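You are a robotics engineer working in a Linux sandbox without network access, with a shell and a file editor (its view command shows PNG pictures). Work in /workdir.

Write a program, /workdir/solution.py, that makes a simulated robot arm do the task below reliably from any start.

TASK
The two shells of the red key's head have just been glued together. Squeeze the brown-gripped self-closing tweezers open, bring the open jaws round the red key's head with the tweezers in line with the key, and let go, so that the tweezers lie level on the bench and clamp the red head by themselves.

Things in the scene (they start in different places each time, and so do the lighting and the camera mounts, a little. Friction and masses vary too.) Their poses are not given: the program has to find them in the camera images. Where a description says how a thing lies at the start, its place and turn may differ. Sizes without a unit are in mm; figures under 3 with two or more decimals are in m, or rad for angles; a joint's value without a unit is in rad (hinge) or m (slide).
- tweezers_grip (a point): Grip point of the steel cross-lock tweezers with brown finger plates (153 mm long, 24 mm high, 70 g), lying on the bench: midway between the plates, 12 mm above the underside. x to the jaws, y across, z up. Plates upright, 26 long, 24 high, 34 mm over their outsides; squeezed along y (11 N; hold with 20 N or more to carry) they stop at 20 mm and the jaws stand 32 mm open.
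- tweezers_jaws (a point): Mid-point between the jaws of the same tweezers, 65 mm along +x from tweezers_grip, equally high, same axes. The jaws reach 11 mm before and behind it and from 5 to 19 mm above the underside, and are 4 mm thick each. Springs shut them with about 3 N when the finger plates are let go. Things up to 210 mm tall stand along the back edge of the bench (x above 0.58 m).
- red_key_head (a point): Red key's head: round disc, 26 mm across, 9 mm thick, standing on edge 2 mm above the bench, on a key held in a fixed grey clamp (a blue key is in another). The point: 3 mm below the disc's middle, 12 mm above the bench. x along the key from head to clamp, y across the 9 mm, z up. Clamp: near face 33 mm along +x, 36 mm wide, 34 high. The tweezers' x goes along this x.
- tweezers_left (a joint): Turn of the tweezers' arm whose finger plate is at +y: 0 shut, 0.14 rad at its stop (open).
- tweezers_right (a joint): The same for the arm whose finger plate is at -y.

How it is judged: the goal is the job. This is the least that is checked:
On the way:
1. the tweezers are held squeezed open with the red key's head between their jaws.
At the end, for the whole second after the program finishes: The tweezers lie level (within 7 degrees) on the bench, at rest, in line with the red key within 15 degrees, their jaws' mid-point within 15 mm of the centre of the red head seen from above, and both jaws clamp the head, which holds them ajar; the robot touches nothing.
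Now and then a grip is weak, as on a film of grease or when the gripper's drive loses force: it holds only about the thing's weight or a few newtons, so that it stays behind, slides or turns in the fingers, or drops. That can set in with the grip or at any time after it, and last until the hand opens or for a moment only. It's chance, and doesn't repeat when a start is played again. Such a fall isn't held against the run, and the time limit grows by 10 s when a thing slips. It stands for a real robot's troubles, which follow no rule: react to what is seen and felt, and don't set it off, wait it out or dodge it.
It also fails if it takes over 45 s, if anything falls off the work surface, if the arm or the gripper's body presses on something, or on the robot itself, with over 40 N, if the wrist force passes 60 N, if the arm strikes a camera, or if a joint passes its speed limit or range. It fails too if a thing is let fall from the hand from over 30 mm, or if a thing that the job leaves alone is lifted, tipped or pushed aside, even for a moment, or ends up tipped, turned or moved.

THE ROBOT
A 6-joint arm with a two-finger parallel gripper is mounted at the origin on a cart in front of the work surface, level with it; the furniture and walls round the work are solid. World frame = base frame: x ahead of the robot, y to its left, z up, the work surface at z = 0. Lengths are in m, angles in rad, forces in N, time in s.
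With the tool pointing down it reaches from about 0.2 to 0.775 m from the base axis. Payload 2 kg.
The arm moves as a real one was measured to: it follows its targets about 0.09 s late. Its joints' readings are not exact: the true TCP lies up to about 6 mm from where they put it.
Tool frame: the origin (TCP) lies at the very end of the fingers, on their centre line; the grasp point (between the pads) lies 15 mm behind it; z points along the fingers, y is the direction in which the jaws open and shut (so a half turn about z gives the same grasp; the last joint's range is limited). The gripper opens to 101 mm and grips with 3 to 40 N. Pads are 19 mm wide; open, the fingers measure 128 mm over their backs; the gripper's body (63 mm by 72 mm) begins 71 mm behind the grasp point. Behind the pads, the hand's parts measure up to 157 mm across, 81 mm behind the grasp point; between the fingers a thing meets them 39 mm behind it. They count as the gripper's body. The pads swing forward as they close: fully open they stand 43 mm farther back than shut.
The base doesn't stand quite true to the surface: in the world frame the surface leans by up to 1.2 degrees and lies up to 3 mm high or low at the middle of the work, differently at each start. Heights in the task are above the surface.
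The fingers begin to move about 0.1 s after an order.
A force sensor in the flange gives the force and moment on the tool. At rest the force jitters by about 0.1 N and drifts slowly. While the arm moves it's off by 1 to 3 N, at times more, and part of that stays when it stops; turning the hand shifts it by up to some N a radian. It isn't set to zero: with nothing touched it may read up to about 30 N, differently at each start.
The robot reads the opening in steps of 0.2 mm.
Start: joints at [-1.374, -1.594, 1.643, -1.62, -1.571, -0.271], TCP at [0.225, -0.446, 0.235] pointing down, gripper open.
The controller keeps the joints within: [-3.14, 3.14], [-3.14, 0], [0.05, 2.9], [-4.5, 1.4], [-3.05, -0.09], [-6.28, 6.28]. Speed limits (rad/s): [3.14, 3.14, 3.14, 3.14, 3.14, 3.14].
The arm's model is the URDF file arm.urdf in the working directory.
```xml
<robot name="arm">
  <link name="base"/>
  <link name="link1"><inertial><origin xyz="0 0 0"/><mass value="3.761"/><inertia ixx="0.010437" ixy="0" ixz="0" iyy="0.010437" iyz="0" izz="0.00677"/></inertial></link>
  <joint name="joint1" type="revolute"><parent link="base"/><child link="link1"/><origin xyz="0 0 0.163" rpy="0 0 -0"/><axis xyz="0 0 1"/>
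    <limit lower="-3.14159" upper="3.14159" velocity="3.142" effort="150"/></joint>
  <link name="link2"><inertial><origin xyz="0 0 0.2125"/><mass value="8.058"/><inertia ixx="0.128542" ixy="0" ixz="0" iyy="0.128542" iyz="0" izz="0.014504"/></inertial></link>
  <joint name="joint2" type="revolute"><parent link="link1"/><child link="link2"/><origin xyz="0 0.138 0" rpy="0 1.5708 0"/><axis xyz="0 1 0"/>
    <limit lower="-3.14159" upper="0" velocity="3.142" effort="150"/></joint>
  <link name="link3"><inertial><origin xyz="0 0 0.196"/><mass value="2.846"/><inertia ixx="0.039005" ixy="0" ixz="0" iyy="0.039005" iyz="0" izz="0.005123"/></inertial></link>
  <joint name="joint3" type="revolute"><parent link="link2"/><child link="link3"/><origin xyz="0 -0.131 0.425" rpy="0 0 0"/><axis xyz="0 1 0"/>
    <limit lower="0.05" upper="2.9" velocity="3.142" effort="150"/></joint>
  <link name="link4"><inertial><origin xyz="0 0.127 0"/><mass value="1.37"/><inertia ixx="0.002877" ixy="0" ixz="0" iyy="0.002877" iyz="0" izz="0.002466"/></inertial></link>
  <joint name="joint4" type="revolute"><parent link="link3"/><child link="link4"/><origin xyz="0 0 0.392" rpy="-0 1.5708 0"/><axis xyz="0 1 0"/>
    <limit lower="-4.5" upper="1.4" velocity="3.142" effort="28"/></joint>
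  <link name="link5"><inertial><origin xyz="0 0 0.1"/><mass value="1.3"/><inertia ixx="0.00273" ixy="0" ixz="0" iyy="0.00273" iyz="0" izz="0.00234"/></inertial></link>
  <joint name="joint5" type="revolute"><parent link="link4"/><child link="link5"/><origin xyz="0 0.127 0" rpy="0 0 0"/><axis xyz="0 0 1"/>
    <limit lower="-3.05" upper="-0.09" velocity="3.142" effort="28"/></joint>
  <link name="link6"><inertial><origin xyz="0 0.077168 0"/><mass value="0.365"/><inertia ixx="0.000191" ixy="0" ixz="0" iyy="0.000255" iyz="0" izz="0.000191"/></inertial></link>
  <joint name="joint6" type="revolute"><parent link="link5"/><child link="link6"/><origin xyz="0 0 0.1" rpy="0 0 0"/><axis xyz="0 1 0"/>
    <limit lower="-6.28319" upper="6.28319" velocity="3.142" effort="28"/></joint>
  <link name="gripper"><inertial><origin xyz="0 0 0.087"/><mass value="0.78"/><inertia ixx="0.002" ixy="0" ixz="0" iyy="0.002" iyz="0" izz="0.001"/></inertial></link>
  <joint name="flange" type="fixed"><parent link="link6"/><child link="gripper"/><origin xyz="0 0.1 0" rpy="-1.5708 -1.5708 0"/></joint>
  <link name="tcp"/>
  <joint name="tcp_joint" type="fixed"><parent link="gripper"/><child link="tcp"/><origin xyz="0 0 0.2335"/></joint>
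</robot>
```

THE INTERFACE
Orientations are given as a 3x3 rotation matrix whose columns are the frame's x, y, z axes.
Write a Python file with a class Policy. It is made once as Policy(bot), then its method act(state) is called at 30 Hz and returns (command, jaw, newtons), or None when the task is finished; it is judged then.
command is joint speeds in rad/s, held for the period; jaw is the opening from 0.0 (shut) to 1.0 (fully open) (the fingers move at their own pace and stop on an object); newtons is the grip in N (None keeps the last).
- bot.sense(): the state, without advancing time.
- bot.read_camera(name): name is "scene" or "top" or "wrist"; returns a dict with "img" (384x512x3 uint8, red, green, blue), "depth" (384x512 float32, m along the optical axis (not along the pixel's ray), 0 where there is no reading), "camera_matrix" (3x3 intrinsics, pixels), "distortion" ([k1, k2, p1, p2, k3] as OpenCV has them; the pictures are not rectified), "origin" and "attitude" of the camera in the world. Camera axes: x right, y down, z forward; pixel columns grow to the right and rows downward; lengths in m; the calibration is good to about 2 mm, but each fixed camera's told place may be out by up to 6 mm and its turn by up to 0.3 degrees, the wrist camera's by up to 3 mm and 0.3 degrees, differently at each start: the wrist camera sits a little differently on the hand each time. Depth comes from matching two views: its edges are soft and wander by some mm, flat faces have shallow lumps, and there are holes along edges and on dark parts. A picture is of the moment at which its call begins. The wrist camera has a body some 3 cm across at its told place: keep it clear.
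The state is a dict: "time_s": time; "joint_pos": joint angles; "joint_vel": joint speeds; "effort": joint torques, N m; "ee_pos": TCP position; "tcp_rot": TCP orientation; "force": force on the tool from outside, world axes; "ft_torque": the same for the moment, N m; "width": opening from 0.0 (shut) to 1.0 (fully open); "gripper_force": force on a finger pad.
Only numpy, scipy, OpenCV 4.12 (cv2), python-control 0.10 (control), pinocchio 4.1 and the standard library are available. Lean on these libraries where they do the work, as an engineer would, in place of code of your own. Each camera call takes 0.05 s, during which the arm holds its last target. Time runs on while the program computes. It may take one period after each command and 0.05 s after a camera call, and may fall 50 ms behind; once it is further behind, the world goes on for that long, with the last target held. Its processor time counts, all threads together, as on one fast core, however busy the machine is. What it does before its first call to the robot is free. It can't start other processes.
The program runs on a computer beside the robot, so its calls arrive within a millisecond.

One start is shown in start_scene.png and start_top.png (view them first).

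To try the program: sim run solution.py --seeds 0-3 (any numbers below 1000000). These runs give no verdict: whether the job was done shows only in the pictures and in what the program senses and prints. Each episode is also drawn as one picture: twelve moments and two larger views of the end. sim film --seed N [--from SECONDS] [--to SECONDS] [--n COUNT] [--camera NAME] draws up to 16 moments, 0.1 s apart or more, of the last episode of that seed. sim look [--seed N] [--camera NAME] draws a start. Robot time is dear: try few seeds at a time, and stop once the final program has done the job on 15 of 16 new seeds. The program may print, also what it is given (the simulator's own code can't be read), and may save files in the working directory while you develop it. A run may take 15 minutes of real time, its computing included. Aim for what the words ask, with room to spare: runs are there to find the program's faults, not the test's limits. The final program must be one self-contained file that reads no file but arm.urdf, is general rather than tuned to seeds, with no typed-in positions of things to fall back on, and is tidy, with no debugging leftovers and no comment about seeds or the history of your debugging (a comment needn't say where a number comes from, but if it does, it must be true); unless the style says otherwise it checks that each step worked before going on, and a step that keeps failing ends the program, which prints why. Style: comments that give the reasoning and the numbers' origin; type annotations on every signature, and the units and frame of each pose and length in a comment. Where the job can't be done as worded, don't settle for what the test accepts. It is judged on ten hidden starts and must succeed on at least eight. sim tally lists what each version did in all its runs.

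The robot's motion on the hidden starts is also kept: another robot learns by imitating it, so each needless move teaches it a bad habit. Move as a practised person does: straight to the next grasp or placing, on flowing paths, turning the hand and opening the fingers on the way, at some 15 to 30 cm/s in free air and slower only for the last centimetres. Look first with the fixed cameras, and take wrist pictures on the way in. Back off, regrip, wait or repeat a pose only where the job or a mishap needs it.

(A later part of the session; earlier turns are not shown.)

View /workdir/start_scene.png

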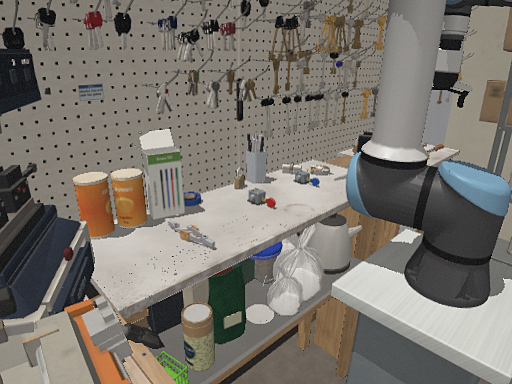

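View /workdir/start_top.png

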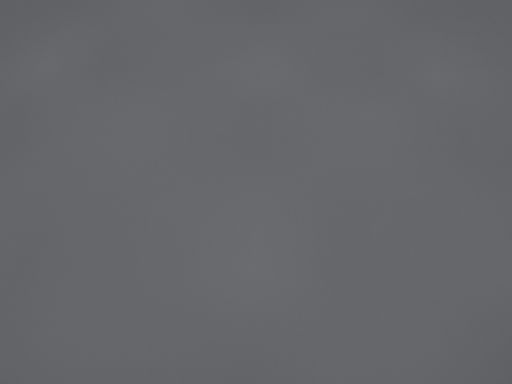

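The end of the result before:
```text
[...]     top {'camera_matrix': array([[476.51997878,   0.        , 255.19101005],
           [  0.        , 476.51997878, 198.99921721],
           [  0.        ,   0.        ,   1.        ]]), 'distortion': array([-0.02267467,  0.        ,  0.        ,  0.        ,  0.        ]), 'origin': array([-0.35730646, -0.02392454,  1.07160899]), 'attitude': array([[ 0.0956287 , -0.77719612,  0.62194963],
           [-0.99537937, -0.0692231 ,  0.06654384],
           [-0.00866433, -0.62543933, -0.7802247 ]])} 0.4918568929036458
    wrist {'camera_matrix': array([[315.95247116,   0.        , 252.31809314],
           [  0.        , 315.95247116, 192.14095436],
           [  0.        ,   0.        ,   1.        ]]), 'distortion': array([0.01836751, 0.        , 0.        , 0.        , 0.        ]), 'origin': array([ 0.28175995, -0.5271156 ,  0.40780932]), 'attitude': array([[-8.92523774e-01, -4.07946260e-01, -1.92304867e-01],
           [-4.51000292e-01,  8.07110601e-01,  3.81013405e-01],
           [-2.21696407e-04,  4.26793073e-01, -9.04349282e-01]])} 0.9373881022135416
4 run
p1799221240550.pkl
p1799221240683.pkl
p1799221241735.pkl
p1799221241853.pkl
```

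```bash
cd /workdir; cat > v.py <<'E'
import pickle,glob,cv2,numpy as np
rows=[]
for f in sorted(glob.glob('data/p*.pkl')):
    d=pickle.load(open(f,'rb'))
    dep=cv2.applyColorMap(np.clip(d['top']['depth']*128,0,255).astype('uint8'),cv2.COLORMAP_JET)
    print(np.percentile(d['top']['depth'][d['top']['depth']>0],[5,50,95]))
    rows.append(np.hstack([d[c]['img'][...,::-1] for c in ('scene','top','wrist')]+[dep]))
cv2.imwrite('o.png',np.vstack(rows))
E
python3 v.py
```

View /workdir/o.png

```text
[0.05003935 0.05041852 0.05119884]
[0.05005367 0.05063331 0.05608694]
[0.05009616 0.05294409 0.05965723]
[0.05007786 0.05078678 0.05852323]
```

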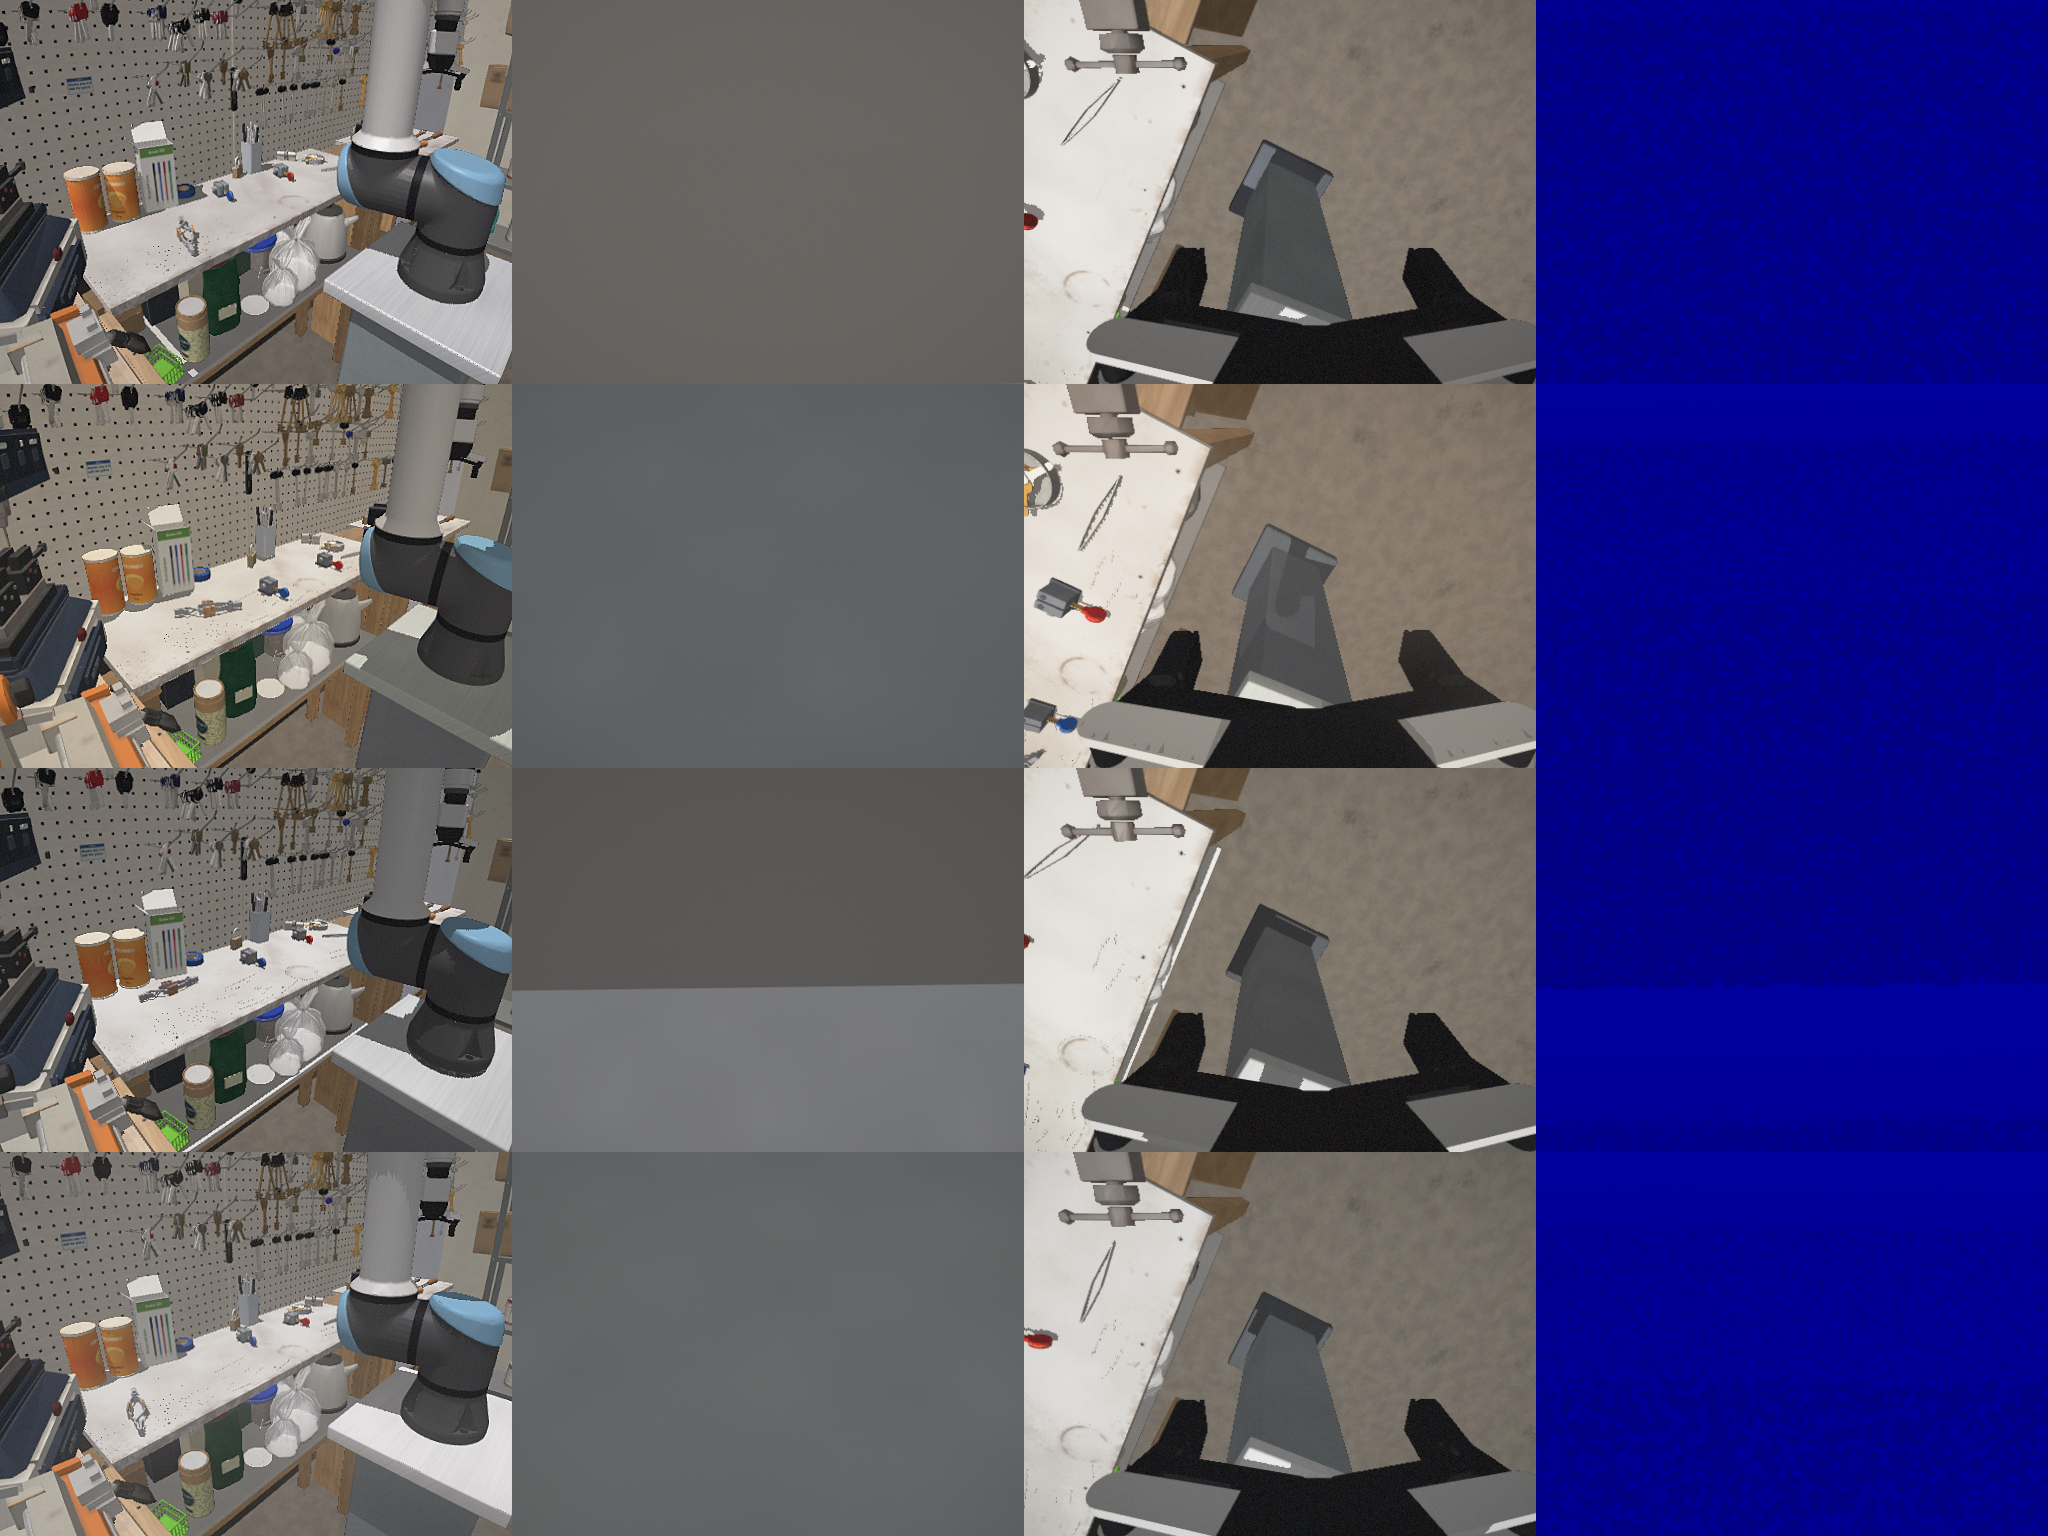

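```bash
cd /workdir; cat > v.py <<'E'
import pickle,glob,cv2,numpy as np
import matplotlib; matplotlib.use('Agg'); import matplotlib.pyplot as plt
def cloud(c):
    h,w=c['depth'].shape
    uv=np.stack(np.meshgrid(np.arange(w),np.arange(h)),-1).reshape(-1,1,2).astype(np.float32)
    n=cv2.undistortPoints(uv,c['camera_matrix'],c['distortion']).reshape(h,w,2)
    r=np.dstack([n,np.ones((h,w))])
    return (r*c['depth'][...,None])@c['attitude'].T+c['origin']
if __name__=='__main__':
  fig,ax=plt.subplots(4,3,figsize=(20,18))
  for i,f in enumerate(sorted(glob.glob('data/p*.pkl'))):
    d=pickle.load(open(f,'rb'))['scene']
    P=cloud(d); m=(d['depth']>0)&(P[...,2]>-0.03)&(P[...,2]<0.3)
    ax[i,0].imshow(d['img']);ax[i,0].set_xlim(100,350);ax[i,0].set_ylim(290,140)
    ax[i,1].imshow(np.where(d['depth']>0,P[...,2],np.nan),vmin=-.015,vmax=.04);ax[i,1].set_xlim(100,350);ax[i,1].set_ylim(290,140)
    ax[i,2].scatter(-P[m][:,1],P[m][:,0],c=d['img'][m]/255,s=3);ax[i,2].set_xlim(-.6,.6);ax[i,2].set_ylim(.15,.8);ax[i,2].set_aspect(1);ax[i,2].set_facecolor('g')
  plt.tight_layout();plt.savefig('o.png')
E
python3 v.py
```

View /workdir/o.png

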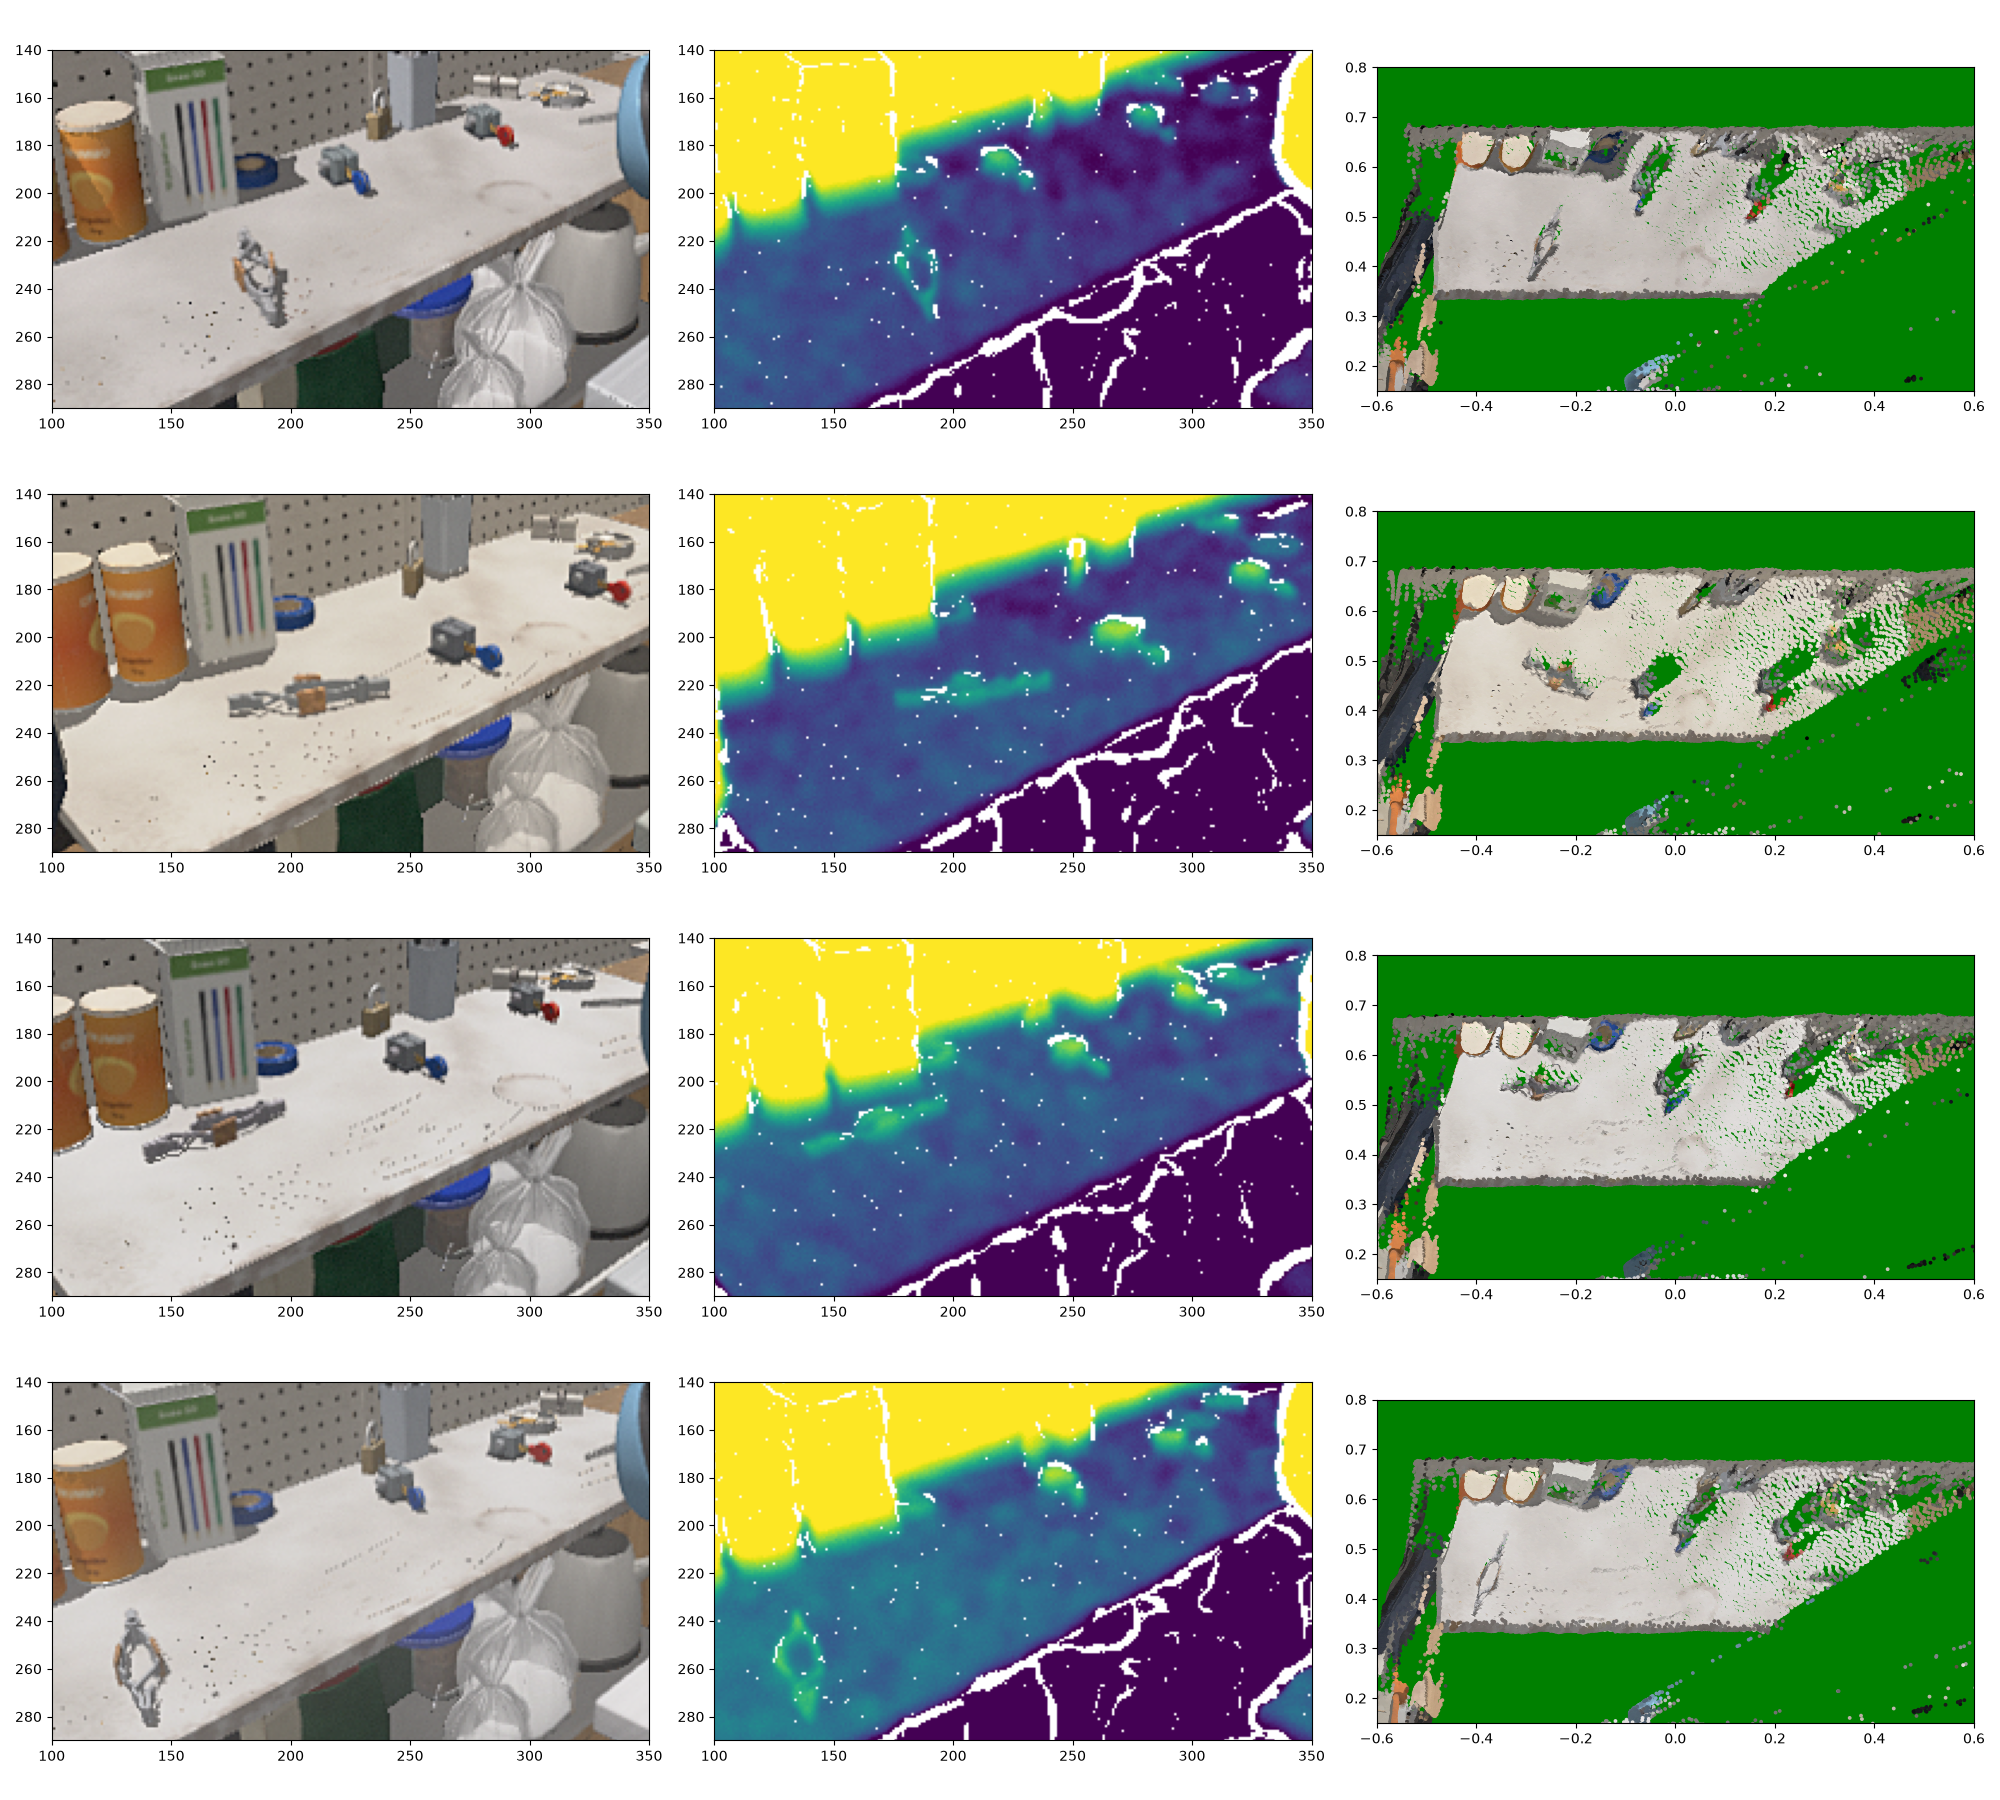

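```bash
cd /workdir; for s in $(seq 4 27); do sim look --seed $s --camera scene; done >/dev/null; python3 - <<'E'
import cv2,numpy as np
im=[cv2.imread(f'pics/look_{i}.png') for i in range(7,31)]
print(im[0].shape)
k=im[0].shape[1]/512
im=[cv2.resize(a[int(130*k):int(310*k),int(80*k):int(370*k)],(493,306),interpolation=cv2.INTER_CUBIC) for a in im]
cv2.imwrite('o.png',np.vstack([np.hstack(im[i:i+4]) for i in range(0,24,4)]))
E
```

View /workdir/o.png

```text
(384, 512, 3)
```

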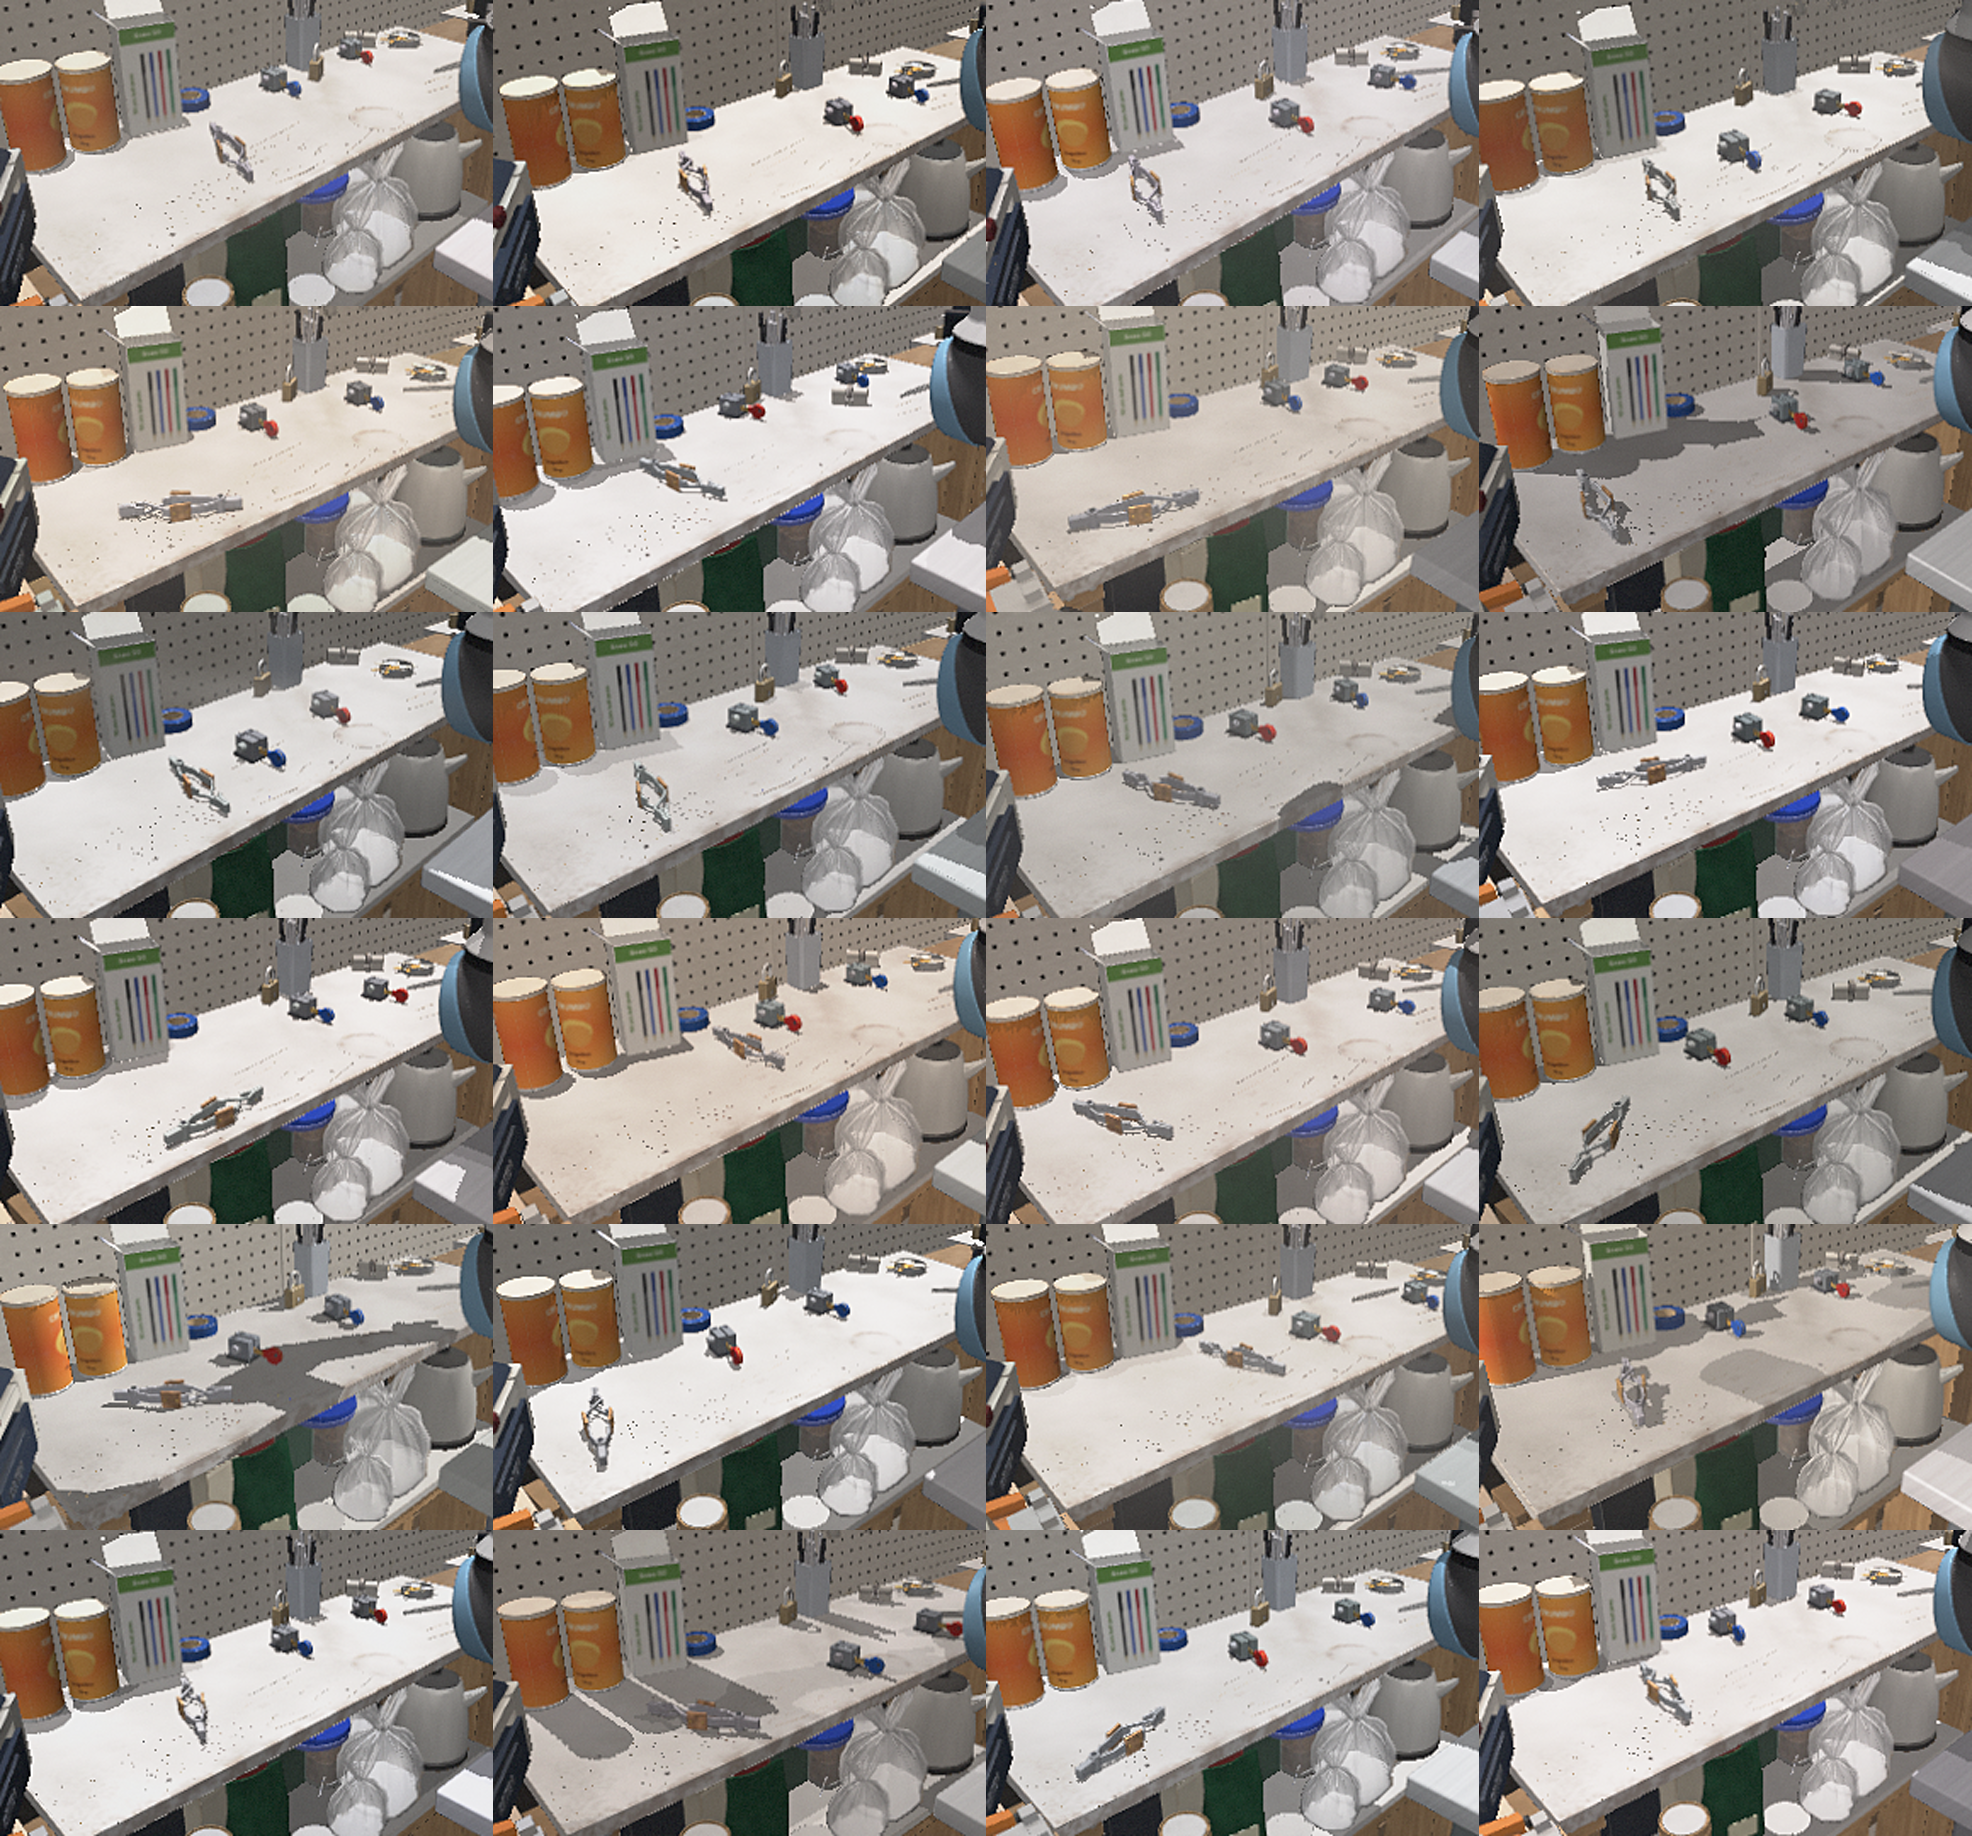

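```bash
cd /workdir; cat > probe2.py <<'E'
import numpy as np, pickle, time, pinocchio as pin
DT=1/30
def Rz(yaw):
    c,s=np.cos(yaw),np.sin(yaw); return np.array([[c,s,0],[s,-c,0],[0,0,-1.]])
class Policy:
    def __init__(s,bot):
        s.m=pin.buildModelFromUrdf('arm.urdf'); s.d=s.m.createData(); s.f=s.m.getFrameId('tcp')
        s.bot=bot; st=bot.sense(); s.q=st['joint_pos'].copy(); s.p=st['ee_pos'].copy(); s.yaw=np.arctan2(st['tcp_rot'][1,0],st['tcp_rot'][0,0])
        s.pics=[];s.log=[]; s.jaw=1.; s.g=s.run()
    def ik(s,p,R):
        q=s.q.copy()
        for _ in range(3):
            J=pin.computeFrameJacobian(s.m,s.d,q,s.f,pin.LOCAL_WORLD_ALIGNED); pin.framesForwardKinematics(s.m,s.d,q); M=s.d.oMf[s.f]
            q+=np.linalg.solve(J,np.r_[p-M.translation,pin.log3(R@M.rotation.T)])
        v=(q-s.q)/DT; s.q=q; return v
    def pic(s,n='wrist'):
        st=s.bot.sense(); c=s.bot.read_camera(n); c['st']=st; c['name']=n; s.pics.append(c)
    def go(s,p,yaw,T,pics=()):
        p0,y0=s.p.copy(),s.yaw; n=int(T/DT)
        for i in range(1,n+1):
            u=i/n;u=u*u*(3-2*u); s.p=p0+(np.array(p)-p0)*u; s.yaw=y0+(yaw-y0)*u
            if i in pics: s.pic()
            yield s.ik(s.p,Rz(s.yaw))
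        for i in range(8): yield np.zeros(6)
    def run(s):
        s.pic('scene')
        yield from s.go([.46,-.1,.2],0,1.8); s.pic()
        s.jaw=.5
        yield from s.go([.46,.28,.2],0,1.8,(27,)); s.pic(); s.pic('scene')
        yield from s.go([.45,.26,.09],0,.9); s.pic()
        pickle.dump((s.pics,s.log),open('data/q%d.pkl'%(time.time()*1000),'wb'))
    def act(s,st):
        v=next(s.g,None); s.log.append((st,s.q.copy()))
        return None if v is None else (v,s.jaw,30)
E
sim run probe2.py --seeds 0-2; python3 - <<'E'
import pickle,glob,cv2,numpy as np
rows=[]
for f in sorted(glob.glob('data/q*.pkl')):
    p,l=pickle.load(open(f,'rb'))
    rows.append(np.vstack([c['img'][...,::-1] for c in p[1:]]))
    print(l[-1][0]['joint_pos']-l[-1][1])
cv2.imwrite('o.png',np.hstack(rows))
E
```

View /workdir/o.png

```text
seed 0: ran (6.9 s)
  peaks (forces smoothed over 0.04 s; joint_speed as a share of its limit): {'wrist_N': 2.76, 'joint_speed': 0.25}
seed 1: ran (6.9 s)
  peaks (forces smoothed over 0.04 s; joint_speed as a share of its limit): {'wrist_N': 2.76, 'joint_speed': 0.25}
seed 2: ran (6.9 s)
  peaks (forces smoothed over 0.04 s; joint_speed as a share of its limit): {'wrist_N': 2.75, 'joint_speed': 0.25}
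seed 0 drawn, picture: /workdir/pics/film_7_0.png
seed 1 drawn, picture: /workdir/pics/film_7_1.png
seed 2 drawn, picture: /workdir/pics/film_7_2.png
3 run
[ 1.05173961e-05  4.31269179e-05 -3.38314971e-05  3.13332265e-05
  4.78002652e-06  4.28441893e-05]
[-1.34826039e-05  4.31269179e-05 -3.38314971e-05  6.73332265e-05
  4.07800265e-05 -2.91558107e-05]
[ 1.05173961e-05  7.12691793e-06 -2.18314971e-05  6.73332265e-05
 -3.12199735e-05  6.84418933e-06]
```

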